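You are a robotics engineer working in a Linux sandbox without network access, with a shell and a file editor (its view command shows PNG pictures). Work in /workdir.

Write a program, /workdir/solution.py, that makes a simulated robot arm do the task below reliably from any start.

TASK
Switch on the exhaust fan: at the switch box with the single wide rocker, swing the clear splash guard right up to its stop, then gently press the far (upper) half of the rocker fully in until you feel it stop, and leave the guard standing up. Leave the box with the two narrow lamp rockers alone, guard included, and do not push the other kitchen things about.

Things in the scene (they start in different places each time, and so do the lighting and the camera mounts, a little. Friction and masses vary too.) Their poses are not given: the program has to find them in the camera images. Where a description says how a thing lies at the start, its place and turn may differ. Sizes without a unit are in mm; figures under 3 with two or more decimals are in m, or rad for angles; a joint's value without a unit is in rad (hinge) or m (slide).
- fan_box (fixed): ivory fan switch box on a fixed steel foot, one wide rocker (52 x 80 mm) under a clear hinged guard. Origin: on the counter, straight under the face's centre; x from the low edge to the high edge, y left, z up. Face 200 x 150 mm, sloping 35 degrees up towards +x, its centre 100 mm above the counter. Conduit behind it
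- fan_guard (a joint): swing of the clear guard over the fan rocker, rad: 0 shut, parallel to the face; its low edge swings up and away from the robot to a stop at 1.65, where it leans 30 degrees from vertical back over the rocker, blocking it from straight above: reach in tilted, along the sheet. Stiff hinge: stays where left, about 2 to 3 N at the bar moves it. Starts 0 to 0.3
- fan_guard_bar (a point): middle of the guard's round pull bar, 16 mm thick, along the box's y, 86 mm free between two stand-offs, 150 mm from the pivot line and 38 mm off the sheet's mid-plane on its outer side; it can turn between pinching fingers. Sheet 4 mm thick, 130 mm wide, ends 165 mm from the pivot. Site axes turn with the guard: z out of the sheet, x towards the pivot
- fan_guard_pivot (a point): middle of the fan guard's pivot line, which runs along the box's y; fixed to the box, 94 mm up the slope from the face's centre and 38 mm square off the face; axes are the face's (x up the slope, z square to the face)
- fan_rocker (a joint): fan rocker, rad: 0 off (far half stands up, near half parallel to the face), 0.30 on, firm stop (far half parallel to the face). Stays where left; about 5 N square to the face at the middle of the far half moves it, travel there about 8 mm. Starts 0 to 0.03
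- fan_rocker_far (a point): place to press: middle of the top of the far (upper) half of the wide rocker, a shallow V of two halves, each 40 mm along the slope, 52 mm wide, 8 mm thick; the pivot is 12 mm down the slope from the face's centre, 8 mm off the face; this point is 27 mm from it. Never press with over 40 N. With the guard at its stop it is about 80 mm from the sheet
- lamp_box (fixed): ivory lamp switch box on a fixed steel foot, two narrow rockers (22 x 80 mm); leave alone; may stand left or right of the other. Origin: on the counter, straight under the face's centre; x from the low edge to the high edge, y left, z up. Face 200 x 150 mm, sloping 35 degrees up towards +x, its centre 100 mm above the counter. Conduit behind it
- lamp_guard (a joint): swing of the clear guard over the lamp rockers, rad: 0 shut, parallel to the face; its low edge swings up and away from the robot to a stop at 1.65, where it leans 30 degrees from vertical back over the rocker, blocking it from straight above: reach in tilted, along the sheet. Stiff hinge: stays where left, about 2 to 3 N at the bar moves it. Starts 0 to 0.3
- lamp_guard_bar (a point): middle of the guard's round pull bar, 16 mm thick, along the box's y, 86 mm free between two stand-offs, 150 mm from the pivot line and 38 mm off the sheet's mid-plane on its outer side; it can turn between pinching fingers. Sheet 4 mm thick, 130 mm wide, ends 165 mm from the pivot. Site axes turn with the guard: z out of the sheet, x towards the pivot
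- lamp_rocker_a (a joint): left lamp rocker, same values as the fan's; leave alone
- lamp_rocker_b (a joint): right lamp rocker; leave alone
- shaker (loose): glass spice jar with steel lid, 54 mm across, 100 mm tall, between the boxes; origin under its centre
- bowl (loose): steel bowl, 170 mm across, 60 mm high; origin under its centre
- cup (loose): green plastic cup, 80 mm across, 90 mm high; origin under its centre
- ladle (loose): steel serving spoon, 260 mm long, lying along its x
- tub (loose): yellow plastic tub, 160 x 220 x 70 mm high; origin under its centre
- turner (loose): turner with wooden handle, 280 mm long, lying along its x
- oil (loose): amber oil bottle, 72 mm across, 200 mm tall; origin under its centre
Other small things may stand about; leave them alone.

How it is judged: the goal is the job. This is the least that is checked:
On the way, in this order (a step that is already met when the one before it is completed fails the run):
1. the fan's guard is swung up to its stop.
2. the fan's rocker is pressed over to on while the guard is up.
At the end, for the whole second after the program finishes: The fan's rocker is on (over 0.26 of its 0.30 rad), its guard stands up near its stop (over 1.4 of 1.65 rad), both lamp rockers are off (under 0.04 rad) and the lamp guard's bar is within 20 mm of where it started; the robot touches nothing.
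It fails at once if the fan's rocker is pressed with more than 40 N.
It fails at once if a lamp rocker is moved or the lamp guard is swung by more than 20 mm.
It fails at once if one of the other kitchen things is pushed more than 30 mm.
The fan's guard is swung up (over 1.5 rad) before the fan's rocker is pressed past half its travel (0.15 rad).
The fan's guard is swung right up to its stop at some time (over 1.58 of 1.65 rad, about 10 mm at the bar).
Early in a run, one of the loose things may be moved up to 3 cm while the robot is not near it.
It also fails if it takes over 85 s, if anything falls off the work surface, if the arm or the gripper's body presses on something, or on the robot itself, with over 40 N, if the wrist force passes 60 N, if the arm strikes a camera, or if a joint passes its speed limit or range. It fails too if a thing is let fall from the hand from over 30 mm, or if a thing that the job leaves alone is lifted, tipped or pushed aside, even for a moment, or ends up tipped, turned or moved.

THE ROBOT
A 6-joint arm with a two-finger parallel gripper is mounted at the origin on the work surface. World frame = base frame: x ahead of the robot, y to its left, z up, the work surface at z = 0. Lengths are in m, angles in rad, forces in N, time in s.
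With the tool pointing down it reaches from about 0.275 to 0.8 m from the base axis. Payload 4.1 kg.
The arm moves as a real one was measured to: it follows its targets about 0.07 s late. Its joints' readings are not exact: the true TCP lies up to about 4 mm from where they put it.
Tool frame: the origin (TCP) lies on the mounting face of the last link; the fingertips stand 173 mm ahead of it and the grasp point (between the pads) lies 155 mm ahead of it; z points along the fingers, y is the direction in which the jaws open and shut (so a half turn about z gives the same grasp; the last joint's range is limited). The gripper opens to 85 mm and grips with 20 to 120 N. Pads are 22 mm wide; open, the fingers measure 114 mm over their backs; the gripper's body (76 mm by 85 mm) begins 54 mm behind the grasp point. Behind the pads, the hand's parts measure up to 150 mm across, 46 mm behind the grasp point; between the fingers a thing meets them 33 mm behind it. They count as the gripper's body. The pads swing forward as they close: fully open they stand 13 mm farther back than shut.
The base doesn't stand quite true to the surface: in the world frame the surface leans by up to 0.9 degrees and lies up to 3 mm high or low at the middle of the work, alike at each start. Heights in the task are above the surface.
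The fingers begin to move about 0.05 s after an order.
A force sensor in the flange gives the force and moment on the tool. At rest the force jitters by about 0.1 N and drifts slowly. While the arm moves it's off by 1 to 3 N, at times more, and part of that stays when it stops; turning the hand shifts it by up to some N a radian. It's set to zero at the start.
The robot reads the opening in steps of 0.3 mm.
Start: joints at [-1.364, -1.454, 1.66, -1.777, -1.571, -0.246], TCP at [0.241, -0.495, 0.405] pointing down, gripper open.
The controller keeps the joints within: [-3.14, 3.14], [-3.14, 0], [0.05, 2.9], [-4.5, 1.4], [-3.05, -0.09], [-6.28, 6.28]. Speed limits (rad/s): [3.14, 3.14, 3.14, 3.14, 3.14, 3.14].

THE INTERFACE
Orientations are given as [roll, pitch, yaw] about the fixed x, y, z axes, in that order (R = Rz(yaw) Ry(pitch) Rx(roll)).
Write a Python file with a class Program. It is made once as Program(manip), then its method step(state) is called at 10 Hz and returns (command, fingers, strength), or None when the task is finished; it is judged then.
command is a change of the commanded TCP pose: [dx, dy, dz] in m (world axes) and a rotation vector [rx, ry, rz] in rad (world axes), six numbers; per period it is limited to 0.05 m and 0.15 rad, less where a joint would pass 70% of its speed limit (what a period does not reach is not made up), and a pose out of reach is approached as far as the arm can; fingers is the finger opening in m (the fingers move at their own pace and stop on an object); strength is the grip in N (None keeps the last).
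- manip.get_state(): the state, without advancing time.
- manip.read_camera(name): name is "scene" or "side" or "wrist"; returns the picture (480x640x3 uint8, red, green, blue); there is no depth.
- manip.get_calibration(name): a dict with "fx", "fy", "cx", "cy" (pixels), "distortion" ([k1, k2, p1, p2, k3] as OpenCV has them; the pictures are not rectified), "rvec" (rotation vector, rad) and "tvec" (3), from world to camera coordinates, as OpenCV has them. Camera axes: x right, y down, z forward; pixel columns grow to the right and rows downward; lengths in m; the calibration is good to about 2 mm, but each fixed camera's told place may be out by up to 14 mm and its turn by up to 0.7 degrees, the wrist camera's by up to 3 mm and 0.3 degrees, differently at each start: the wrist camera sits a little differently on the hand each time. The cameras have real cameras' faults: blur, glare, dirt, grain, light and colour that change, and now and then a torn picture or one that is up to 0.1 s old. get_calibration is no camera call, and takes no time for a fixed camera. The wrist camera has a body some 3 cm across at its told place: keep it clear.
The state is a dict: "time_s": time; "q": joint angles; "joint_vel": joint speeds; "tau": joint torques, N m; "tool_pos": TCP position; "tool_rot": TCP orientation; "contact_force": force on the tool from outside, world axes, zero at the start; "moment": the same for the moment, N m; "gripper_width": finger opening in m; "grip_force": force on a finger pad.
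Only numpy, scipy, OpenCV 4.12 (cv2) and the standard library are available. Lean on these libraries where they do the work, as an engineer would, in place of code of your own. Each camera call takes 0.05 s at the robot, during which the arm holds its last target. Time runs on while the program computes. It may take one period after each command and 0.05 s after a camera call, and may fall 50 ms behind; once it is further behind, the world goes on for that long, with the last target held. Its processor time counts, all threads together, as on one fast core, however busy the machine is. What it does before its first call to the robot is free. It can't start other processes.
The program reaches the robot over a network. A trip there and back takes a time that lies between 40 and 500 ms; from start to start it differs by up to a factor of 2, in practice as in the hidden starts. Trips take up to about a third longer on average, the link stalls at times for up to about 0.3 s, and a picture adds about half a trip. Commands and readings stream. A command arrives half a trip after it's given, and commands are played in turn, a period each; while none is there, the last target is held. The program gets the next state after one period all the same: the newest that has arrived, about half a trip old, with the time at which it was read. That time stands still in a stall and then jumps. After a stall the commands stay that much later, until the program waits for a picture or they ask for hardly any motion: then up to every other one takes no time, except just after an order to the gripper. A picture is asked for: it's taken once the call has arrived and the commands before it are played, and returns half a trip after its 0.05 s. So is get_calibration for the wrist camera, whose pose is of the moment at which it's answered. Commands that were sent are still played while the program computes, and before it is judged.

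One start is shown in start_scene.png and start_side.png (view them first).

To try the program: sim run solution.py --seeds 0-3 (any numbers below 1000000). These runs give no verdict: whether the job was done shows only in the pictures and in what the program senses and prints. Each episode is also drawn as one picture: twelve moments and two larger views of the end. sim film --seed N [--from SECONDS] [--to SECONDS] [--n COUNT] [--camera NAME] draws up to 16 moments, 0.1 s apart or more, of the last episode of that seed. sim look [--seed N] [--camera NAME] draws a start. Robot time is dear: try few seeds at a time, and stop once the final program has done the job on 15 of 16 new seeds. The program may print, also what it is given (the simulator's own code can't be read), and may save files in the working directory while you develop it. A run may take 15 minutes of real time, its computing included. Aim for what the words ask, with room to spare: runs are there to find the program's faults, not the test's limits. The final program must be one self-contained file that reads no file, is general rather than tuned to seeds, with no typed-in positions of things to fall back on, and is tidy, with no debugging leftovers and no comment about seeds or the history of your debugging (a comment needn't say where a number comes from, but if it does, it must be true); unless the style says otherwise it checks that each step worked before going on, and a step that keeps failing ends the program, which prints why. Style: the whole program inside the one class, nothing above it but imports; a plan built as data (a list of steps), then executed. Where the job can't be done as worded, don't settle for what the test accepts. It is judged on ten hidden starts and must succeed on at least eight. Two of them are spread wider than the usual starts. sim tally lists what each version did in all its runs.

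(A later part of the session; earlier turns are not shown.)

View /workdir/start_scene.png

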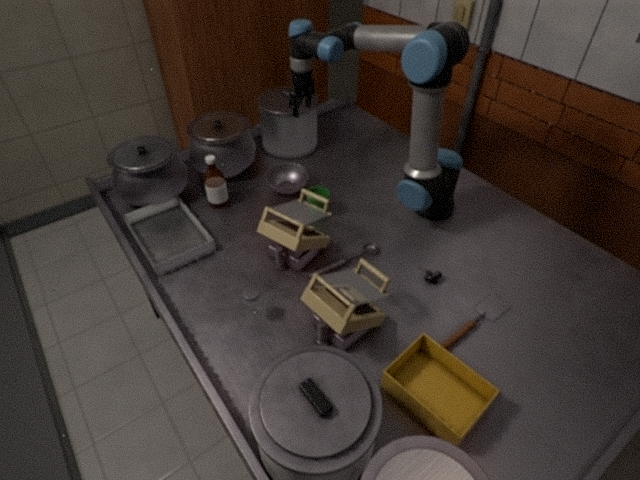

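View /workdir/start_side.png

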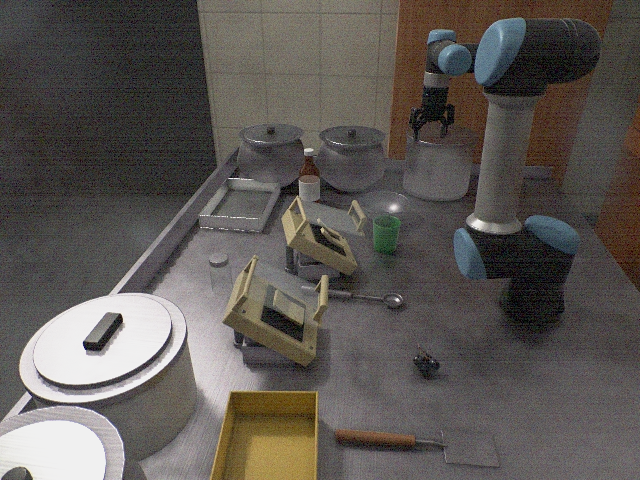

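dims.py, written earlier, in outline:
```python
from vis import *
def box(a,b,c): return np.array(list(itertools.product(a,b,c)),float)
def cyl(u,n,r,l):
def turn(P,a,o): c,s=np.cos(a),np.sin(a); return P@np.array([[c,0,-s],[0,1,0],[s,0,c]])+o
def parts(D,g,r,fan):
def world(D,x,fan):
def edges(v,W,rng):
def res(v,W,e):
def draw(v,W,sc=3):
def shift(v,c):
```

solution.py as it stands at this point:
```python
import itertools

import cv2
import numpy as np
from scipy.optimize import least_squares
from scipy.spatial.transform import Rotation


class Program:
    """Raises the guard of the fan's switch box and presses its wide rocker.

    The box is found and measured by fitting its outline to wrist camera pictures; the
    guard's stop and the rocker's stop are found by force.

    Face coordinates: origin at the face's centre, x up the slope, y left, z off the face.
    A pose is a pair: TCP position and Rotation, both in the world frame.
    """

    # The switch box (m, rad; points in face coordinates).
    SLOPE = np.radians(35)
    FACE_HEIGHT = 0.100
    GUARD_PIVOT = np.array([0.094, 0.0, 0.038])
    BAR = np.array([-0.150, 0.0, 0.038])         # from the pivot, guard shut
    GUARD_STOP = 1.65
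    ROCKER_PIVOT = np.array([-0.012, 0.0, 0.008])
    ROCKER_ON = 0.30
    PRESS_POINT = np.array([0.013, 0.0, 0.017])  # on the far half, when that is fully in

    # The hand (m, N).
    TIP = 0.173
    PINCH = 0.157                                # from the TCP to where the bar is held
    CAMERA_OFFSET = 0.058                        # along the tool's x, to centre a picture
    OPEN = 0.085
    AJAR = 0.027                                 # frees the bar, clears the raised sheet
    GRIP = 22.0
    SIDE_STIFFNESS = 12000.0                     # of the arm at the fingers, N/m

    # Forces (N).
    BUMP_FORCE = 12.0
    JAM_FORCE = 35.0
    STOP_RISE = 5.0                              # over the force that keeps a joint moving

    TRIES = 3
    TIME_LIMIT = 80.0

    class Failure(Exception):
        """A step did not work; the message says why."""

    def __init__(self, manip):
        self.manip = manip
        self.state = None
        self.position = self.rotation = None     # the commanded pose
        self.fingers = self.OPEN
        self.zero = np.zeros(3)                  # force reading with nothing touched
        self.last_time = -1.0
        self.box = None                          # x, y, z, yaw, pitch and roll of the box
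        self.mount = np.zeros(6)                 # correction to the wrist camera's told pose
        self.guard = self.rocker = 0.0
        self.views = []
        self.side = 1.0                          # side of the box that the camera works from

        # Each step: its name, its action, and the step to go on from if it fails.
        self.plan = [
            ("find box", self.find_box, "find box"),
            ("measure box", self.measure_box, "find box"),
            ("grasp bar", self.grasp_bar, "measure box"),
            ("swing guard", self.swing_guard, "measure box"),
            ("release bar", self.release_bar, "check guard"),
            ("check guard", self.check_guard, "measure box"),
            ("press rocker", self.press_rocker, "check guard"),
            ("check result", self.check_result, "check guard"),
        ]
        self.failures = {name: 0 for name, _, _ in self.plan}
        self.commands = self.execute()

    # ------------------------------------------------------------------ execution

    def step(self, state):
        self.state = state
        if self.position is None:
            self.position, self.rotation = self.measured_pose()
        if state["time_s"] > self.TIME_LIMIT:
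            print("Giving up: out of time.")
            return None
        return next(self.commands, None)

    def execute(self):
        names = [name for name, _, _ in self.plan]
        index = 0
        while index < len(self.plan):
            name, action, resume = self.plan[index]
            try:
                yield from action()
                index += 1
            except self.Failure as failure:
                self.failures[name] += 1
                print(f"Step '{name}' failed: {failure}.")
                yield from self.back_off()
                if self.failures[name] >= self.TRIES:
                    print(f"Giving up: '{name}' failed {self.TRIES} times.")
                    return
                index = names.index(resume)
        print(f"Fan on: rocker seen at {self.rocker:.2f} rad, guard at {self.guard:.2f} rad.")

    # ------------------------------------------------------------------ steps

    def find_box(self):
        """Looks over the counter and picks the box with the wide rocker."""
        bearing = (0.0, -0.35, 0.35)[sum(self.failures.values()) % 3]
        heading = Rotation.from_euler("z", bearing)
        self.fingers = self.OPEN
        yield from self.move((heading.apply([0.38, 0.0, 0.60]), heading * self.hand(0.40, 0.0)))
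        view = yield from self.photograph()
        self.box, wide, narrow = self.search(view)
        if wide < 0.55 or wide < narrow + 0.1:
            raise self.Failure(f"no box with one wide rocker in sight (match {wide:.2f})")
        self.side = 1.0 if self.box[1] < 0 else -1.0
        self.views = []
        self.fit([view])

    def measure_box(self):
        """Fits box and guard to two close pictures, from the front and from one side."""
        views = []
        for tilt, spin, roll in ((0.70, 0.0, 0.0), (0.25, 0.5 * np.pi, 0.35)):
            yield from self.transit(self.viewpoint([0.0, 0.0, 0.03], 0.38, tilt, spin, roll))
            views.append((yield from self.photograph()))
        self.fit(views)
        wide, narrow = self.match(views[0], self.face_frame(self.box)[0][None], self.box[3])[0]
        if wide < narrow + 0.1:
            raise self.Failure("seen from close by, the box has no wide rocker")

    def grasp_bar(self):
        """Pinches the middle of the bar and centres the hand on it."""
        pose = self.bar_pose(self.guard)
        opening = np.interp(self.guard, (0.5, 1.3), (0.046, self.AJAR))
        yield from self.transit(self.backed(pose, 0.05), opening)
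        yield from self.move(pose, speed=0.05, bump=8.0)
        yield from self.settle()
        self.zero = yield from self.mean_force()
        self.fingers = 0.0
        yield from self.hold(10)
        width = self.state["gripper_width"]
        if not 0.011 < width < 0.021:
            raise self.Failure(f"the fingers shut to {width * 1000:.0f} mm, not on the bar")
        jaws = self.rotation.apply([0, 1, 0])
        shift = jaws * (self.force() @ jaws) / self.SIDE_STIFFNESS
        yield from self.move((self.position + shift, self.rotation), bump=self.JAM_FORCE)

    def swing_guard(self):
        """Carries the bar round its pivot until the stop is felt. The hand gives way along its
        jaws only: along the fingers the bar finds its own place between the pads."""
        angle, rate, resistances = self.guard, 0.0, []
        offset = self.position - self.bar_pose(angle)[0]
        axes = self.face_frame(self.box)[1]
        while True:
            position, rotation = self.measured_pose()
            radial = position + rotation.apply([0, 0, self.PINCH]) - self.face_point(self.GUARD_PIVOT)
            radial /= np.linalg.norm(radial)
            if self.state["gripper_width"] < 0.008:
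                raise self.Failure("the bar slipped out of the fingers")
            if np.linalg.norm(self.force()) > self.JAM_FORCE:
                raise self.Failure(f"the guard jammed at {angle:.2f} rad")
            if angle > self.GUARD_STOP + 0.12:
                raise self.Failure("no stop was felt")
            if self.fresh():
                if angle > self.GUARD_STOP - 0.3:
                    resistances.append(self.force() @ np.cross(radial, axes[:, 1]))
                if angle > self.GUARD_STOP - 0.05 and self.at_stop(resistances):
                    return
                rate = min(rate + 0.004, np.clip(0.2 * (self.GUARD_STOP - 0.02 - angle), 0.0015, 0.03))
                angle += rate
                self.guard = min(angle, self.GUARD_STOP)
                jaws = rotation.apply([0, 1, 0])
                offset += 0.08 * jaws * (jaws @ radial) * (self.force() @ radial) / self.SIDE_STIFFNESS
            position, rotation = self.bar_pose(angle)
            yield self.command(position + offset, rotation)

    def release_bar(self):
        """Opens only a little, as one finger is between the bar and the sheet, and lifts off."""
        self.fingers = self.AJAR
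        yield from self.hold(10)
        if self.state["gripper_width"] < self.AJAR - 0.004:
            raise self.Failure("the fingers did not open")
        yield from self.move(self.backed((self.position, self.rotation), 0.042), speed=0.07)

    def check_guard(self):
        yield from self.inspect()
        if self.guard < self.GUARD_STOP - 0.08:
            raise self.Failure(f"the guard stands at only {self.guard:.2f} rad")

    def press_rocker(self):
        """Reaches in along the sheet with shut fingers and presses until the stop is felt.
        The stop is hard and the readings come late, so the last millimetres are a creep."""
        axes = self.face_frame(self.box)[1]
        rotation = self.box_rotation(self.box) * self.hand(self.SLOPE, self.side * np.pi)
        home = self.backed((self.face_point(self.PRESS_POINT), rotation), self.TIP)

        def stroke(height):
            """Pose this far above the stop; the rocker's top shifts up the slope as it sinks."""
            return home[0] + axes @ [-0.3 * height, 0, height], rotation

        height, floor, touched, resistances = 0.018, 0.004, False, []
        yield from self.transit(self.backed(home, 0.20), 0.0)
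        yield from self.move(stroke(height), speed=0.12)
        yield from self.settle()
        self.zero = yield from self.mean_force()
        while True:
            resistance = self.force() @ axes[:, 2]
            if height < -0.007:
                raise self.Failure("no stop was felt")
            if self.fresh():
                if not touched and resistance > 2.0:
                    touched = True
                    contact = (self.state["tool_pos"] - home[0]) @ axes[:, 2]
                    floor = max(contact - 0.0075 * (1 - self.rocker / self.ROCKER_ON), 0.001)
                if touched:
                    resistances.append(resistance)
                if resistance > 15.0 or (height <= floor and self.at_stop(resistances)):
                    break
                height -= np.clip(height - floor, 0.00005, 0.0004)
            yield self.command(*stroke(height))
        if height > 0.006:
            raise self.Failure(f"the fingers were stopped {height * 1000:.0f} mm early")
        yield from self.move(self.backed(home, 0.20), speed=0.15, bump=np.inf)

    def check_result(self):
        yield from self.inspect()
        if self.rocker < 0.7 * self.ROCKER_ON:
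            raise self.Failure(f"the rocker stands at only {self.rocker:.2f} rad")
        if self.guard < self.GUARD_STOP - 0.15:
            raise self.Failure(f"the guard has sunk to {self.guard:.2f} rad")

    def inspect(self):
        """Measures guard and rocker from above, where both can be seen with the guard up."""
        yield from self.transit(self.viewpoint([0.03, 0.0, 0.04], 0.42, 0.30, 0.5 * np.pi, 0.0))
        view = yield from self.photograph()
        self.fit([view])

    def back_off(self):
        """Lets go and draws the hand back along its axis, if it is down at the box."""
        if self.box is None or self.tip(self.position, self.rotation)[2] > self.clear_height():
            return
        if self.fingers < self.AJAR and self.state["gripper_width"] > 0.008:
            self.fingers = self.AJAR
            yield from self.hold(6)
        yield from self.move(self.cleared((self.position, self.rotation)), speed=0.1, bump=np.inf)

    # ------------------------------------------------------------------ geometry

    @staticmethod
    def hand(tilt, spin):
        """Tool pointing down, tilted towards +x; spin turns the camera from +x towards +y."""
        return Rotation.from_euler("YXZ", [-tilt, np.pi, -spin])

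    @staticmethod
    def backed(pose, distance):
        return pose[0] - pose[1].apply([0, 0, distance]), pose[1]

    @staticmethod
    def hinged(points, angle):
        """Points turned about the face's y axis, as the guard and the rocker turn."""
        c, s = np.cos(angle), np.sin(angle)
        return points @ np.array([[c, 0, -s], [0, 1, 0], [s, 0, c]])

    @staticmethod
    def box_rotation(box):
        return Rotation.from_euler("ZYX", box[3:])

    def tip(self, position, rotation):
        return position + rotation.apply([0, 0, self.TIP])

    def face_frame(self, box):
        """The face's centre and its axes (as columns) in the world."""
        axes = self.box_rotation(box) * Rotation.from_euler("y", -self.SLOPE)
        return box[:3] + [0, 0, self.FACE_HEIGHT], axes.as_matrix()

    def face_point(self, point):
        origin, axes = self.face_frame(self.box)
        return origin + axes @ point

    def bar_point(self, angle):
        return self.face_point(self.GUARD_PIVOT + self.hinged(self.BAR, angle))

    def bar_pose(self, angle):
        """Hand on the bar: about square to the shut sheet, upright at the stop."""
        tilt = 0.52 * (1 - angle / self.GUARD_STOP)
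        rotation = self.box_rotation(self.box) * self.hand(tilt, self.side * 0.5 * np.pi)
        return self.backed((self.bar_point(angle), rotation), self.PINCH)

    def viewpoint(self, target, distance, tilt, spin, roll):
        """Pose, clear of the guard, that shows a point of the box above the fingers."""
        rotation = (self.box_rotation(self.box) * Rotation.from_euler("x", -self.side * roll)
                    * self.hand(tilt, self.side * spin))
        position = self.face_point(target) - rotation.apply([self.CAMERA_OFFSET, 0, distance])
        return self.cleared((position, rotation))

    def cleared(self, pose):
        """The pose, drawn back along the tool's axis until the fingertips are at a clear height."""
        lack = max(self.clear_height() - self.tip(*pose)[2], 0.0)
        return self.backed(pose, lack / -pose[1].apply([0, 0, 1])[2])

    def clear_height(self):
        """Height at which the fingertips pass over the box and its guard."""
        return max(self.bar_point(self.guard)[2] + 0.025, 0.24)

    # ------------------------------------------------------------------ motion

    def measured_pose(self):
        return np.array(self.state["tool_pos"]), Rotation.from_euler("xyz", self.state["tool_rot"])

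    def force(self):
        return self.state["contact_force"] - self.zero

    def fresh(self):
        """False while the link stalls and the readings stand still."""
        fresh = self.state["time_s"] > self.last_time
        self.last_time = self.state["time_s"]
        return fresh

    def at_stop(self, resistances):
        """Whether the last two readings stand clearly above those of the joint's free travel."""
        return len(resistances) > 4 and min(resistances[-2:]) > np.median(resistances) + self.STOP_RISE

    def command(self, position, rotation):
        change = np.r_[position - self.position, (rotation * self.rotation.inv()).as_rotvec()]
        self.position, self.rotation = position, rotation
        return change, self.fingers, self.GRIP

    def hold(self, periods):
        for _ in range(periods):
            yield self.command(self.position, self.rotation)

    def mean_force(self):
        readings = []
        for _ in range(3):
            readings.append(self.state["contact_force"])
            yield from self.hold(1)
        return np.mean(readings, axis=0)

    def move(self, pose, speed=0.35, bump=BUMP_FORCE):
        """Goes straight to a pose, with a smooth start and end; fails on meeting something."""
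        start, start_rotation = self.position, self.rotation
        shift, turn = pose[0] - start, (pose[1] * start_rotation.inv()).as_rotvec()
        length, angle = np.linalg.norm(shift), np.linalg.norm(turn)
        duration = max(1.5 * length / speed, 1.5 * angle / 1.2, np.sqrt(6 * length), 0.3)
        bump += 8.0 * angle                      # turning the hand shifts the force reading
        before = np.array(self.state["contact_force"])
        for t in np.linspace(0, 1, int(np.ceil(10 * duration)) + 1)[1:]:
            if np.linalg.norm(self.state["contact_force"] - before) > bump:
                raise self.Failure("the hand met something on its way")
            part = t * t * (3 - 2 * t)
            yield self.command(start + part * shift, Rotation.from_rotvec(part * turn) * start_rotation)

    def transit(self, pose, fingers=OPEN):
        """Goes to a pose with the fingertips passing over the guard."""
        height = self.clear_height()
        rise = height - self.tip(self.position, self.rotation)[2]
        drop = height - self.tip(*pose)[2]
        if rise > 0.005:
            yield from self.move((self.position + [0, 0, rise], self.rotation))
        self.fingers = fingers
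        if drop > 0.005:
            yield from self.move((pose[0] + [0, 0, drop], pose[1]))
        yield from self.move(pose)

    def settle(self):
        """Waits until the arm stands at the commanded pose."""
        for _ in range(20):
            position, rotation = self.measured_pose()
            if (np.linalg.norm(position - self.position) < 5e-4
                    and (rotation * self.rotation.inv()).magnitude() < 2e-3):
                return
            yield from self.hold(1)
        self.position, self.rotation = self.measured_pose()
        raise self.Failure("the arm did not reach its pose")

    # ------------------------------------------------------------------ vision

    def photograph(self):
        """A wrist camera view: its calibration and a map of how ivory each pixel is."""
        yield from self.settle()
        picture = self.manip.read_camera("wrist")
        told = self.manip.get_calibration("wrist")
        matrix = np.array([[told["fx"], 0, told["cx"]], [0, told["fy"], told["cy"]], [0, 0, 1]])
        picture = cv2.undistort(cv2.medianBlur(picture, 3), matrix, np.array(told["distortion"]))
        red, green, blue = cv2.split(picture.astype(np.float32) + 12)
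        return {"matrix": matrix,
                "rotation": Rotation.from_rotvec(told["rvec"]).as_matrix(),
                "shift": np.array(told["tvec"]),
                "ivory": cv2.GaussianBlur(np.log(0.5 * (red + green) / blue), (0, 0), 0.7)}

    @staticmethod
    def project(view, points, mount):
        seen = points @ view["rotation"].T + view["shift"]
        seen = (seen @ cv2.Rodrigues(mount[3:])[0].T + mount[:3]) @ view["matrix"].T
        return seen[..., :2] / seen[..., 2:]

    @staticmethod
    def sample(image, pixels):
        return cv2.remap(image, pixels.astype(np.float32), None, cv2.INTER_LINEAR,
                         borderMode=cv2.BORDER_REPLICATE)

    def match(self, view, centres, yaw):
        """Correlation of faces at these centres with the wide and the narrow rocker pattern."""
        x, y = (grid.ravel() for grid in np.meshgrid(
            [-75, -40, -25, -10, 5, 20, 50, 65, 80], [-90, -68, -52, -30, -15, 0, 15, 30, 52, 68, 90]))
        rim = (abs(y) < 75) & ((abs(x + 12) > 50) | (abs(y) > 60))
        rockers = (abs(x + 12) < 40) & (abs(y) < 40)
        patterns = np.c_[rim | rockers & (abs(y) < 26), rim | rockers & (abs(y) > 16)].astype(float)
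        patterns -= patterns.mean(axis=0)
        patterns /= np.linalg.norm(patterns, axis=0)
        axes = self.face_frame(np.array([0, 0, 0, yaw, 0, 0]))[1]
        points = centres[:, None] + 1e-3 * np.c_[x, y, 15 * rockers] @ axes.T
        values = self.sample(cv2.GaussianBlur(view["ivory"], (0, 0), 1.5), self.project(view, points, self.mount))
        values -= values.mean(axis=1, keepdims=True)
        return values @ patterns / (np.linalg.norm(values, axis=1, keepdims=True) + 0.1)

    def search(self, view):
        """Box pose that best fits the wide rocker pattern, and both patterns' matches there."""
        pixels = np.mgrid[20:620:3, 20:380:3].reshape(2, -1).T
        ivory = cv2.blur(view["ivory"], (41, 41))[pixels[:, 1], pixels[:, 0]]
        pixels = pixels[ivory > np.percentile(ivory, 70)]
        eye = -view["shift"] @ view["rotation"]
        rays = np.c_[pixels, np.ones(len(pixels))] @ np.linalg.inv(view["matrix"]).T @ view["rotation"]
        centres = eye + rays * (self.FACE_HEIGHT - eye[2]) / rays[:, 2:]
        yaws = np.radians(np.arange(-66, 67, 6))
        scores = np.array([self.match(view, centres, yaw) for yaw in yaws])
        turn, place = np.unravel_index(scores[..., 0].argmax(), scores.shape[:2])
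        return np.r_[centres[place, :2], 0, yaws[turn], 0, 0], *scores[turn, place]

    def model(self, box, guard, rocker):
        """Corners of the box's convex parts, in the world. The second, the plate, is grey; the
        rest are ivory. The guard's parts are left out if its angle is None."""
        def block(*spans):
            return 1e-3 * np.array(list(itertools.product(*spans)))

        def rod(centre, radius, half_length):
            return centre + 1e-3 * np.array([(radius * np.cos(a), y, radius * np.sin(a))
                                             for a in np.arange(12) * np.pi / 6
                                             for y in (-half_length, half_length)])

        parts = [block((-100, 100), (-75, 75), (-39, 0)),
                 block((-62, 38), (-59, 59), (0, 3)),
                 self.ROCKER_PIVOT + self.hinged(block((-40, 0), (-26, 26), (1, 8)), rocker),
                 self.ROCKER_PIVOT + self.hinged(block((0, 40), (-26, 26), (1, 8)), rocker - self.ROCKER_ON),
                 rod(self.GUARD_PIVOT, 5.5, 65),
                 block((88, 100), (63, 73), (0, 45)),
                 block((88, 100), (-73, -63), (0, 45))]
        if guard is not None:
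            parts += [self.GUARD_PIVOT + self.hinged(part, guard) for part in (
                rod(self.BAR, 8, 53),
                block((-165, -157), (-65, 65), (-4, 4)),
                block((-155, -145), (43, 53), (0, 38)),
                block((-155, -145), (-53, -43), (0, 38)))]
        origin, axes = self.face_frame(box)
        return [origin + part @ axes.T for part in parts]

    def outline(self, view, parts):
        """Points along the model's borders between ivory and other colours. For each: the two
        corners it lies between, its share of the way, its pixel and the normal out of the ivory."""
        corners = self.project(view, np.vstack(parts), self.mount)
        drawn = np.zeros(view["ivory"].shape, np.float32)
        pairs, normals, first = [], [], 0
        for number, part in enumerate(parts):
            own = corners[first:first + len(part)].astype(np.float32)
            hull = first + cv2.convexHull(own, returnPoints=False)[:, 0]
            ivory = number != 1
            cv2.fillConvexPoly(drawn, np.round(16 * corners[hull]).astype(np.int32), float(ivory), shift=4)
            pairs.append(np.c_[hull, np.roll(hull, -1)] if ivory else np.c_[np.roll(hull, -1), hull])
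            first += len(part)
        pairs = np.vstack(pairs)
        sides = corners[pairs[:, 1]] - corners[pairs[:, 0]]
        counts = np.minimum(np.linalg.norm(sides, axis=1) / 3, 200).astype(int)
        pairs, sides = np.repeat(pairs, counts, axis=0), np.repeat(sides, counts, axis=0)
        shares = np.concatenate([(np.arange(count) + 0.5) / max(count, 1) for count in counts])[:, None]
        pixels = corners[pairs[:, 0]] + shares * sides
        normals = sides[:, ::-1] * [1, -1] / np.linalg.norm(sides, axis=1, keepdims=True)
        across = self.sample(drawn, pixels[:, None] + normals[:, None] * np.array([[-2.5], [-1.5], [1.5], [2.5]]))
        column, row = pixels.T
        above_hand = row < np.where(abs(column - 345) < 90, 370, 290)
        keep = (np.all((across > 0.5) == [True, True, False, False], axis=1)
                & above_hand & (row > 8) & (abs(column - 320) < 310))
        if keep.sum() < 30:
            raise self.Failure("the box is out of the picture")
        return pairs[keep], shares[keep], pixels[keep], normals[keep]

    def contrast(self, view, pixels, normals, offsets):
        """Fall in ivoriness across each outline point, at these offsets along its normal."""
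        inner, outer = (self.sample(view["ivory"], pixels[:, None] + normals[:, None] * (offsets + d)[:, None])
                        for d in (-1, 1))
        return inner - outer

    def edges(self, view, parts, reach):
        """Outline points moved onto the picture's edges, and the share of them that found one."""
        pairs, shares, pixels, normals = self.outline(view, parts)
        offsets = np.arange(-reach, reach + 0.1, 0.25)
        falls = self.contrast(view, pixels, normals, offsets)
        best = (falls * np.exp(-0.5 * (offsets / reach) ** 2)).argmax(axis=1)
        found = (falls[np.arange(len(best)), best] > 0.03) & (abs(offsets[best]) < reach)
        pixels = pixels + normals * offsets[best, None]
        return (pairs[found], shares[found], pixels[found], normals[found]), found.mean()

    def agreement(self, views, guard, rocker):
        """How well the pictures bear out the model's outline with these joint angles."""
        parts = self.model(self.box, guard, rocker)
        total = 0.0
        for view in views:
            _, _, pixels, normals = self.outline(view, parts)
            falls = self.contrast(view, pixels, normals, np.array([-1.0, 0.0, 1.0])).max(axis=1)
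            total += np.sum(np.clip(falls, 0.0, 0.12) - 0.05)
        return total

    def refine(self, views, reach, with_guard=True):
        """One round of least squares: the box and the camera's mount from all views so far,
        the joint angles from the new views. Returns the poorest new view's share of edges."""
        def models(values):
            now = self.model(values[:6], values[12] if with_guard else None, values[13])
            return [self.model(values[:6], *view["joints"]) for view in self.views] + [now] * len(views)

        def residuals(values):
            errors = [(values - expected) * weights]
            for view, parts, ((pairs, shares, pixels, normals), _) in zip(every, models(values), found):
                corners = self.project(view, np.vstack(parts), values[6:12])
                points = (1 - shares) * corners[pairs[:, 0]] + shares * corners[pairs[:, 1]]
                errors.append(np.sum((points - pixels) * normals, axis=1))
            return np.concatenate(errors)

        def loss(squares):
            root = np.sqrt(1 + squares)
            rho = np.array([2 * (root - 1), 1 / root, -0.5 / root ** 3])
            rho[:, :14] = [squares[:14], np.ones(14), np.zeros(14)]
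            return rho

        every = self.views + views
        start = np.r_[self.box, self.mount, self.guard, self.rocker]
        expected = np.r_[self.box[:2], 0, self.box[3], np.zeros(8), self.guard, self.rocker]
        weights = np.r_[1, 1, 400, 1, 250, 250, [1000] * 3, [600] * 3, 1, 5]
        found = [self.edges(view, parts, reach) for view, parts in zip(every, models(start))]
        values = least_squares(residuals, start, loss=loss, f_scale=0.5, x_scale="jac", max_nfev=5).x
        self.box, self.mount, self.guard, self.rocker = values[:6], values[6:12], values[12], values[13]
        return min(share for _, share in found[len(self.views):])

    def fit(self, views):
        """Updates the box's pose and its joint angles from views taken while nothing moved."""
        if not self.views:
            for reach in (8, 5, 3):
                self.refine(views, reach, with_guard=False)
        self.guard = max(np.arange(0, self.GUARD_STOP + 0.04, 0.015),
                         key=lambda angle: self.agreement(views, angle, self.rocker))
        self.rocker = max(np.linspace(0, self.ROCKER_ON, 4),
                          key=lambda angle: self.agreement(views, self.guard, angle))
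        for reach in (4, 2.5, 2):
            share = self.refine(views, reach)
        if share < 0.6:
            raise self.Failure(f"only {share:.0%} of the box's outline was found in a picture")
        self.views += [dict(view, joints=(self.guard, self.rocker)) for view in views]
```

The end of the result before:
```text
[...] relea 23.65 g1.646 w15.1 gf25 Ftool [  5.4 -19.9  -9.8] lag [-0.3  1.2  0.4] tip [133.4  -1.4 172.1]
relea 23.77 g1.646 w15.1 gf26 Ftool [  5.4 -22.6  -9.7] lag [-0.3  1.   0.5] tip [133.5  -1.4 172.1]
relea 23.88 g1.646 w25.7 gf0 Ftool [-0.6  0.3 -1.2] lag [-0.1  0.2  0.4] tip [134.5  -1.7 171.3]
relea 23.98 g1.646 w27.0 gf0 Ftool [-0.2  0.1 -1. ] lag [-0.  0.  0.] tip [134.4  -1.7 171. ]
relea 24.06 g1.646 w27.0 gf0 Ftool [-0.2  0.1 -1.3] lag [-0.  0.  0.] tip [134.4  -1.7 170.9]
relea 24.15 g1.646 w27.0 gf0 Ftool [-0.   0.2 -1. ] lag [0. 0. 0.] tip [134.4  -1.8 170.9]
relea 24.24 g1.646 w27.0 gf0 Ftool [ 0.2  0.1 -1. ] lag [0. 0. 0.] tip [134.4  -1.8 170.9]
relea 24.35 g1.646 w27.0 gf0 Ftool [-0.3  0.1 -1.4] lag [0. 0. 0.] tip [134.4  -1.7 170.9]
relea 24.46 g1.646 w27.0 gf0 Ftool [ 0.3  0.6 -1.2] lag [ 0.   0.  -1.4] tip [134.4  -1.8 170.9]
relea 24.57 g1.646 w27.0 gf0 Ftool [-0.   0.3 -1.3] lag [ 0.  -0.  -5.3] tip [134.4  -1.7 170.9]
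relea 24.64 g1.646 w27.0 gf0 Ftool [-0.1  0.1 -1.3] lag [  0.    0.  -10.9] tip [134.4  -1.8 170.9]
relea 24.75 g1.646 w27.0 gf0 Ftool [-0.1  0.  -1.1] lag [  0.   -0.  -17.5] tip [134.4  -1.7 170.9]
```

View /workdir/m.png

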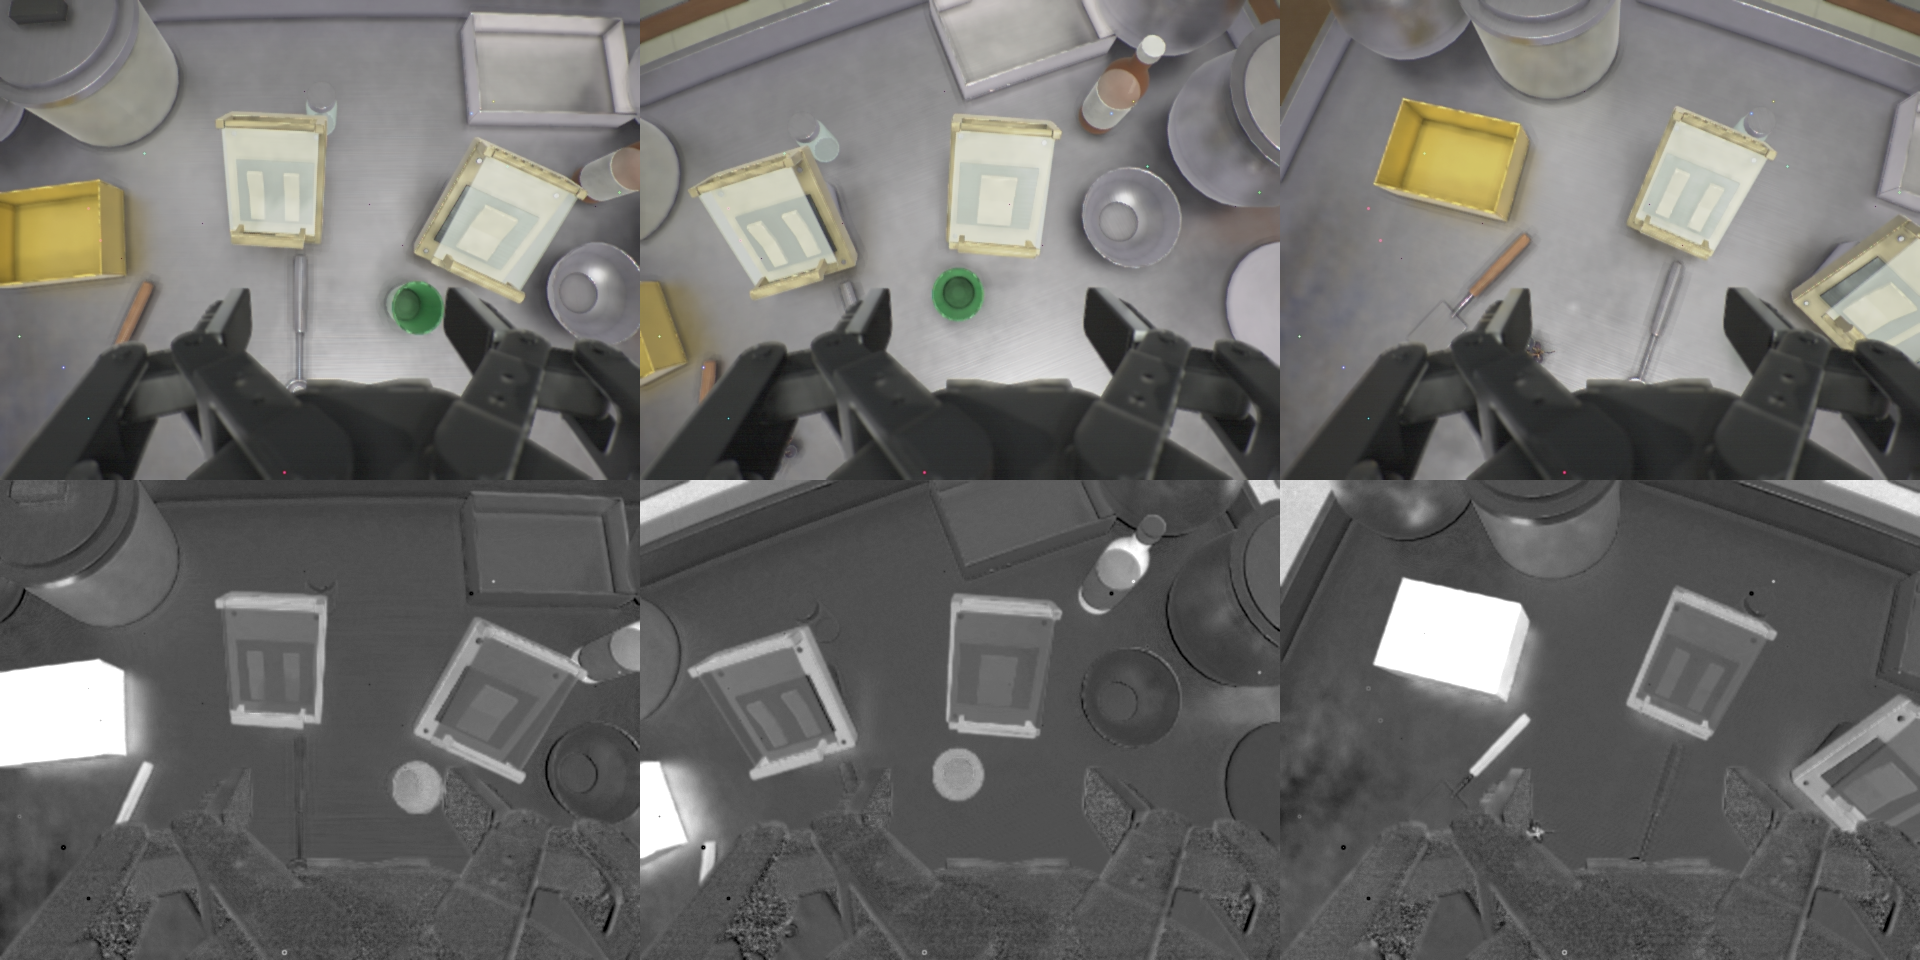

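```bash
cd /workdir; cat > dims2.py <<'E'
from dims import *
import dims
D0.update(bd=39,pw=59,pu0=-62,pu1=38,pn=3,rb0=1,rb1=8,rod=5.5,post=73,postu=6,barl=53,so=5)
S=[]
for f in (2,4,5,6):
    l,p,F=pickle.load(open(f'd/r{f:03d}.pk','rb'))
    idx=[1,2,len(p)-2,len(p)-1]
    S.append(([view(p[i][1],p[i][2]) for i in idx],np.r_[F[-1][1][:4],F[1][3],0.015,F[-1][2],F[-1][1][4:]]))
keys=[k for k in D0 if k not in('bard','barh','lw','lv')]
x=np.r_[np.concatenate([b for _,b in S]),[D0[k]*1e-3 for k in keys]]; x0=x.copy(); n=14*len(S)
def un(x):
    D=dict(D0,**dict(zip(keys,x[n:]*1e3))); out=[]
    for i,(vs,_) in enumerate(S):
        b=x[14*i:14*i+14]; o=b[:3]+[0,0,.1]; Rm=(Rot.from_euler('ZYX',[b[3],b[12],b[13]])*Rot.from_euler('y',-SL)).as_matrix()
        for v,(g,r) in zip(vs,[(b[4],b[5]),(b[4],b[5]),(1.65,b[5]),(1.65,.3)]):
            out.append((shift(v,b[6:12]),[p@Rm.T+o for p in parts(D,g,r,True)]))
    return out
for it,rng in enumerate((3,3,2,2)):
    E=[edges(v,W,rng) for v,W in un(x)]
    w=np.r_[np.tile([0,0,100,0,1,100]+[700]*3+[400]*3+[100,100],len(S)),np.ones(len(keys))*200]
    x=least_squares(lambda x:np.concatenate([res(v,W,e) for (v,W),e in zip(un(x),E)]+[(x-x0)*w]),x,loss='soft_l1',f_scale=.5,x_scale=.01,max_nfev=6).x
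print(x[:n].reshape(-1,14)); print(dict(zip(keys,(x[n:]*1e3).round(1).tolist())))
im=[draw(v,W) for v,W in un(x)]; cv2.imwrite('m.png',np.vstack([np.hstack(im[i:i+4]) for i in range(4,16,4)]))
E
time python3 dims2.py
```

View /workdir/m.png

```text
[[ 0.5549 -0.1848  0.0004 -0.4622  0.209   0.0142 -0.0018  0.0025 -0.0005 -0.0015  0.0015  0.0016 -0.0114 -0.0086]
 [ 0.6065 -0.2316  0.0015 -0.1122  0.2084  0.0325 -0.0001  0.0015  0.0007 -0.004   0.0061  0.0028 -0.0063 -0.0072]
 [ 0.644   0.1097 -0.0008 -0.0178  0.147   0.0414 -0.0006 -0.      0.001  -0.002  -0.0024  0.0142 -0.0114 -0.0174]
 [ 0.6003 -0.1861  0.     -0.3015  0.3051  0.0259  0.0015 -0.0012 -0.0004 -0.0004  0.0005  0.0037 -0.0114 -0.0093]]
{'bw': 74.3, 'bl': 99.1, 'bd': 38.3, 'pw': 57.9, 'pu0': -60.8, 'pu1': 36.9, 'pn': 5.8, 'ra0': 0.0, 'ra1': 40.6, 'rb0': 3.1, 'rb1': 7.2, 'rw': 26.7, 'rod': 5.6, 'post': 71.6, 'postu': 5.8, 'postn': 44.4, 'barl': 51.1, 'barr': 8.0, 'st0': 155.3, 'st1': 164.8, 'stw': 64.7, 'sth': 2.9, 'so': 5.5}

real	0m7.430s
user	0m16.140s
sys	0m0.156s
```

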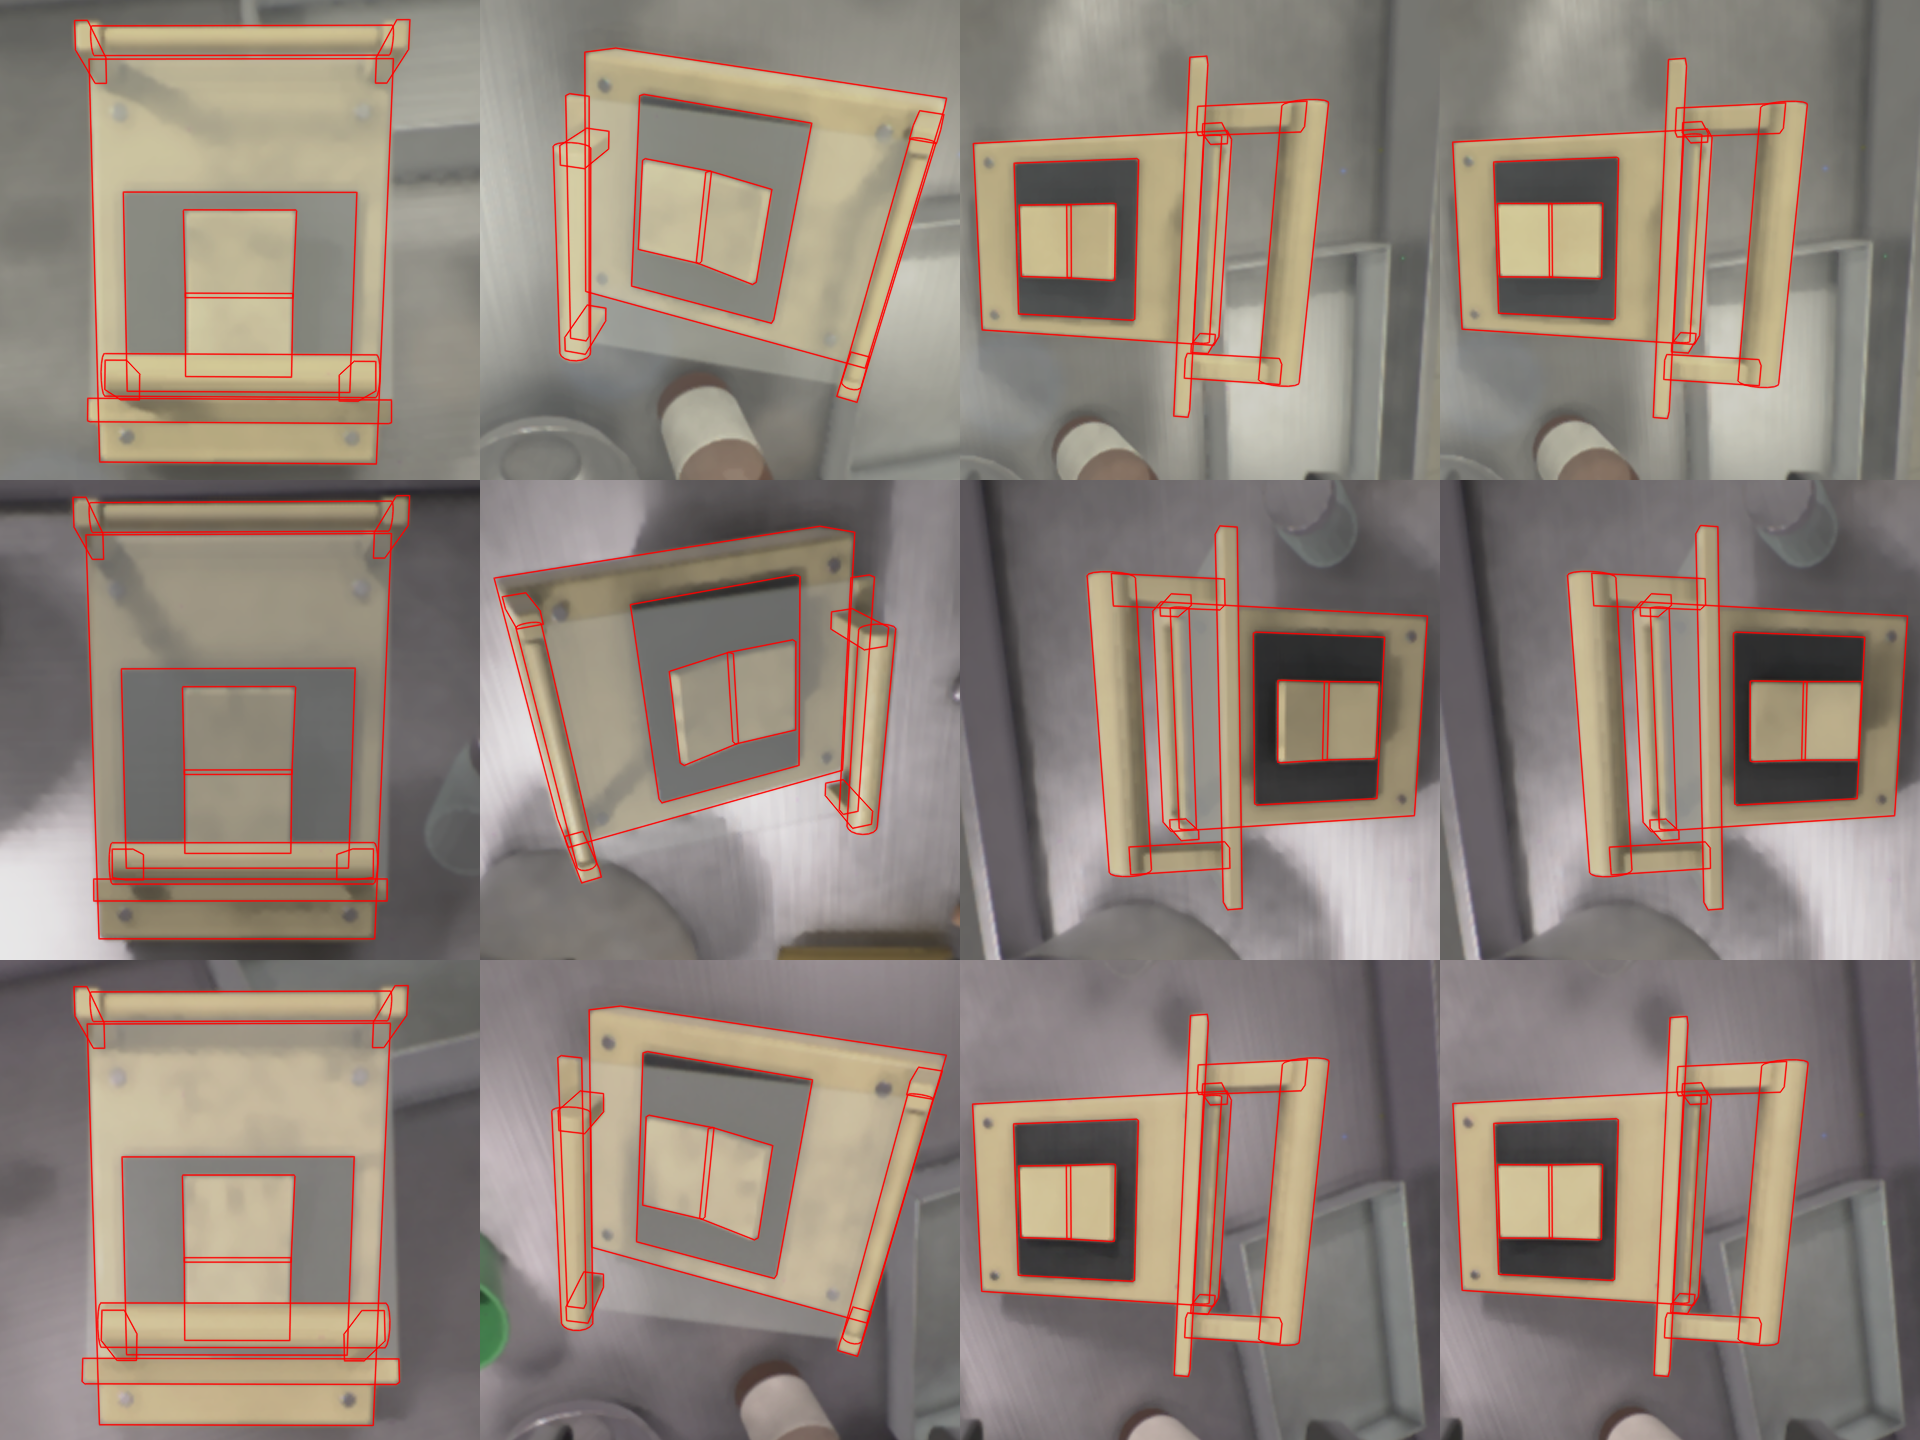

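```bash
cd /workdir; cat > ed.py <<'E'
s=open('solution.py').read()
def rep(a,b):
    global s
    assert s.count(a)==1,a
    s=s.replace(a,b)
def between(a,b,new):
    global s
    i=s.index(a); j=s.index(b,i); s=s[:i]+new+s[j:]
between("    PINCH =","    CAMERA_OFF","""    PINCH = 0.152                                # from the TCP to the bar, guard shut
    ROLL = 0.0045                                # the bar rolls this far tipwards per rad of swing
""")
rep("""        return self.backed((self.bar_point(angle), rotation), self.PINCH)""","""        return self.backed((self.bar_point(angle), rotation), self.PINCH + self.ROLL * angle)""")
rep('''"""Carries the bar round its pivot until the stop is felt. The hand gives way along its
        jaws only: along the fingers the bar finds its own place between the pads."""''','''"""Carries the bar round its pivot, giving way along the radius, until the stop is felt."""''')
rep('''                jaws = rotation.apply([0, 1, 0])
                offset += 0.08 * jaws * (jaws @ radial) * (self.force() @ radial) / self.SIDE_STIFFNESS
''','''                offset += 0.14 * radial * (self.force() @ radial) / self.SIDE_STIFFNESS
''')
rep("0.0015, 0.03))","0.0012, 0.025))")
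rep("floor = max(contact - 0.0075 * (1 - self.rocker / self.ROCKER_ON), 0.001)","floor = max(contact - 0.008, 0.0012)")
rep("((0.70, 0.0, 0.0), (0.25, 0.5 * np.pi, 0.35))","((0.45, 0.0, 0.0), (0.05, 0.5 * np.pi, 0.35))")
rep("0.42, 0.30, 0.5 * np.pi, 0.0))","0.42, 0.35, 0.5 * np.pi, 0.30))")
rep("if wide < 0.55 or wide < narrow + 0.1:","if wide < 0.6 or wide < narrow + 0.15:")
rep("        if wide < narrow + 0.1:\n","        if wide < narrow + 0.15:\n")
between("    def match","    def search",'''    def match(self, view, centres, yaw):
        """How much faces at these centres look like the wide and the narrow rocker box, up to 1.
        Pairs of spots are compared, ivory against grey, as glare on the guard weakens colours."""
        sides, along = (-1, 1), (-40, -22, -4, 14)
        frame = ([(x, 67 * s, 0, x, 105 * s, 0) for x in (-70, -20, 30, 80) for s in sides]
                 + [(85 * s, y, 0, 140 * s, y, 0) for y in (-45, 0, 45) for s in sides]
                 + [(x, 67 * s, 0, x, 49 * s, 0) for x in along for s in sides]
                 + [(52, 48 * s, 0, 24, 48 * s, 0) for s in sides])
        wide = [(x, y * s, 16, x, 46 * s, 0) for x in along for y in (2, 14) for s in sides]
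        narrow = [(x, 27 * s, 16, x, 0, 0) for x in along for s in sides]
        axes = self.face_frame(np.array([0, 0, 0, yaw, 0, 0]))[1]
        ivory = cv2.GaussianBlur(view["ivory"], (0, 0), 1.2)
        scores = []
        for pairs in (frame, wide, narrow):
            points = centres[:, None] + 1e-3 * np.reshape(pairs, (-1, 3)) @ axes.T
            values = self.sample(ivory, self.project(view, points, self.mount))
            scores.append(np.tanh((values[:, ::2] - values[:, 1::2]) / 0.04).mean(axis=1))
        return 0.5 * np.c_[scores[0] + scores[1], scores[0] + scores[2]]

''')
rep("np.percentile(ivory, 70)","np.percentile(ivory, 60)")
between("        parts = [block((-100","        origin, axes = self.face_frame(box)\n        return [",'''        parts = [block((-99, 99), (-74.5, 74.5), (-38, 0)),
                 block((-61, 37), (-58, 58), (0, 5.5)),
                 self.ROCKER_PIVOT + self.hinged(block((-40.5, 0), (-26.5, 26.5), (2, 7.5)), rocker),
                 self.ROCKER_PIVOT + self.hinged(block((0, 40.5), (-26.5, 26.5), (2, 7.5)),
                                                 rocker - self.ROCKER_ON),
                 rod(self.GUARD_PIVOT, 5.5, 65),
                 block((88, 100), (63, 72), (0, 44.5)),
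                 block((88, 100), (-72, -63), (0, 44.5))]
        if guard is not None:
            parts += [self.GUARD_PIVOT + self.hinged(part, guard) for part in (
                rod(self.BAR, 8, 51),
                block((-165, -155), (-65, 65), (-3, 3)),
                block((-155.5, -144.5), (43, 51), (0, 38)),
                block((-155.5, -144.5), (-51, -43), (0, 38)))]
''')
rep("best] > 0.03)","best] > 0.012)")
rep("np.clip(falls, 0.0, 0.12) - 0.05","np.clip(falls, 0.0, 0.08) - 0.03")
rep("np.arange(0, self.GUARD_STOP + 0.04, 0.015)","np.arange(0, self.GUARD_STOP + 0.04, 0.012)")
open('solution.py','w').write(s)
E
python3 ed.py; cat > off.py <<'E'
import sys,pickle,numpy as np,cv2,time
from solution import Program
np.set_printoptions(precision=4,suppress=True,linewidth=200)
class M:
    def read_camera(s,n): return s.p[1]
    def get_calibration(s,n): return s.p[2]
def V(P,p):
    P.manip.p=p; P.settle=lambda:iter(())
    try: next(P.photograph())
    except StopIteration as e: return e.value
for f in sys.argv[1:]:
    l,p,F=pickle.load(open(f,'rb')); P=Program(M()); print(f); i=0
    while i<len(p):
        v=V(P,p[i]); vs=[v]; n=p[i][0]; t=time.time()
        if n=='find box':
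            P.box,w,na=P.search(v); P.views=[]; print('  search',P.box[:4],'%.2f %.2f %.2fs'%(w,na,time.time()-t))
        if n=='measure box': i+=1; vs.append(V(P,p[i]))
        r=P.refine; sh=[]
        P.refine=lambda *a,**k:(sh.append(r(*a,**k)),sh[-1])[1]
        try: P.fit(vs)
        except P.Failure as e: print(e)
        del P.refine
        print('  ',n,P.box,'g %.3f r %.3f sh %.2f'%(P.guard,P.rocker,sh[-1]),P.match(v,P.face_frame(P.box)[0][None],P.box[3])[0]); i+=1
E
python3 off.py d/r*.pk
```

```text
d/r002.pk
  search [ 0.5555 -0.1856  0.     -0.4189] 1.00 0.13 1.16s
   find box [ 0.5526 -0.1838 -0.0006 -0.4647 -0.0101 -0.0022] g 0.271 r -0.007 sh 1.00 [0.9983 0.0592]
   measure box [ 0.5549 -0.1848  0.0007 -0.4649 -0.0134 -0.0032] g 0.210 r -0.009 sh 1.00 [0.972  0.0366]
   check guard [ 0.5549 -0.1848  0.0006 -0.4676 -0.0141 -0.0079] g 1.652 r 0.009 sh 1.00 [ 0.8537 -0.1453]
   check result [ 0.5548 -0.1848  0.0007 -0.4677 -0.0142 -0.0078] g 1.652 r 0.387 sh 1.00 [ 0.8526 -0.1362]
d/r003.pk
  search [ 0.551  -0.2491  0.     -0.5236] 0.88 0.25 1.06s
   find box [ 0.5455 -0.2474 -0.0006 -0.4233 -0.0088  0.0016] g 0.233 r 0.045 sh 0.98 [0.8738 0.2292]
  search [ 0.5498 -0.2487  0.     -0.4189] 0.83 0.26 1.17s
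   find box [ 0.5439 -0.247   0.0005 -0.4316 -0.0049 -0.0003] g 0.320 r 0.044 sh 0.96 [0.8218 0.22  ]
  search [ 0.5476 -0.2535  0.     -0.5236] 0.80 0.09 1.16s
   find box [ 0.5481 -0.2478 -0.0003 -0.4267  0.     -0.0005] g 0.000 r -0.011 sh 1.00 [0.7248 0.0594]
d/r004.pk
  search [ 0.6018 -0.234   0.     -0.1047] 1.00 0.10 1.14s
   find box [ 0.6033 -0.2344  0.0001 -0.1079 -0.0059 -0.0003] g 0.258 r 0.029 sh 0.99 [0.9984 0.1039]
   measure box [ 0.6072 -0.2323  0.0005 -0.1096 -0.0077 -0.0025] g 0.208 r 0.015 sh 1.00 [0.9976 0.0212]
   check guard [ 0.6068 -0.2318  0.0013 -0.1133 -0.0104 -0.0071] g 1.653 r 0.084 sh 1.00 [ 0.8398 -0.1591]
   check result [ 0.6067 -0.2317  0.0014 -0.1143 -0.0107 -0.0073] g 1.653 r 0.345 sh 1.00 [ 0.8368 -0.1598]
d/r005.pk
  search [0.6347 0.1076 0.     0.    ] 1.00 0.09 1.14s
   find box [ 0.6428  0.11   -0.0022 -0.025  -0.0033 -0.0018] g 0.223 r 0.070 sh 1.00 [0.998  0.0572]
   measure box [ 0.6436  0.1096 -0.0005 -0.0326 -0.0035 -0.0128] g 0.143 r 0.026 sh 1.00 [0.9977 0.0206]
   measure box [ 0.6442  0.1098 -0.0011 -0.0332 -0.007  -0.0142] g 1.119 r 0.028 sh 0.95 [ 0.9727 -0.0227]
   check guard [ 0.6444  0.11   -0.0014 -0.0335 -0.0072 -0.0132] g 1.649 r 0.090 sh 1.00 [ 0.8315 -0.1595]
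   check result [ 0.6444  0.11   -0.0014 -0.0336 -0.0072 -0.013 ] g 1.650 r 0.235 sh 1.00 [ 0.8321 -0.1586]
d/r006.pk
  search [ 0.6065 -0.1928  0.     -0.3142] 1.00 0.06 1.09s
   find box [ 0.6007 -0.1879  0.0002 -0.2984 -0.0069  0.0004] g 0.285 r 0.004 sh 1.00 [0.9991 0.0416]
   measure box [ 0.6003 -0.1861  0.0004 -0.3011 -0.0102 -0.0018] g 0.305 r 0.003 sh 1.00 [0.8308 0.0791]
   measure box [ 0.6001 -0.1858  0.0007 -0.3036 -0.0116 -0.0059] g 1.075 r 0.007 sh 1.00 [0.9995 0.031 ]
   check guard [ 0.6    -0.1857  0.0009 -0.3039 -0.0122 -0.0074] g 1.651 r 0.117 sh 1.00 [ 0.8338 -0.1563]
   check result [ 0.6    -0.1858  0.0008 -0.3042 -0.0124 -0.0076] g 1.652 r 0.359 sh 1.00 [ 0.8354 -0.1532]
```

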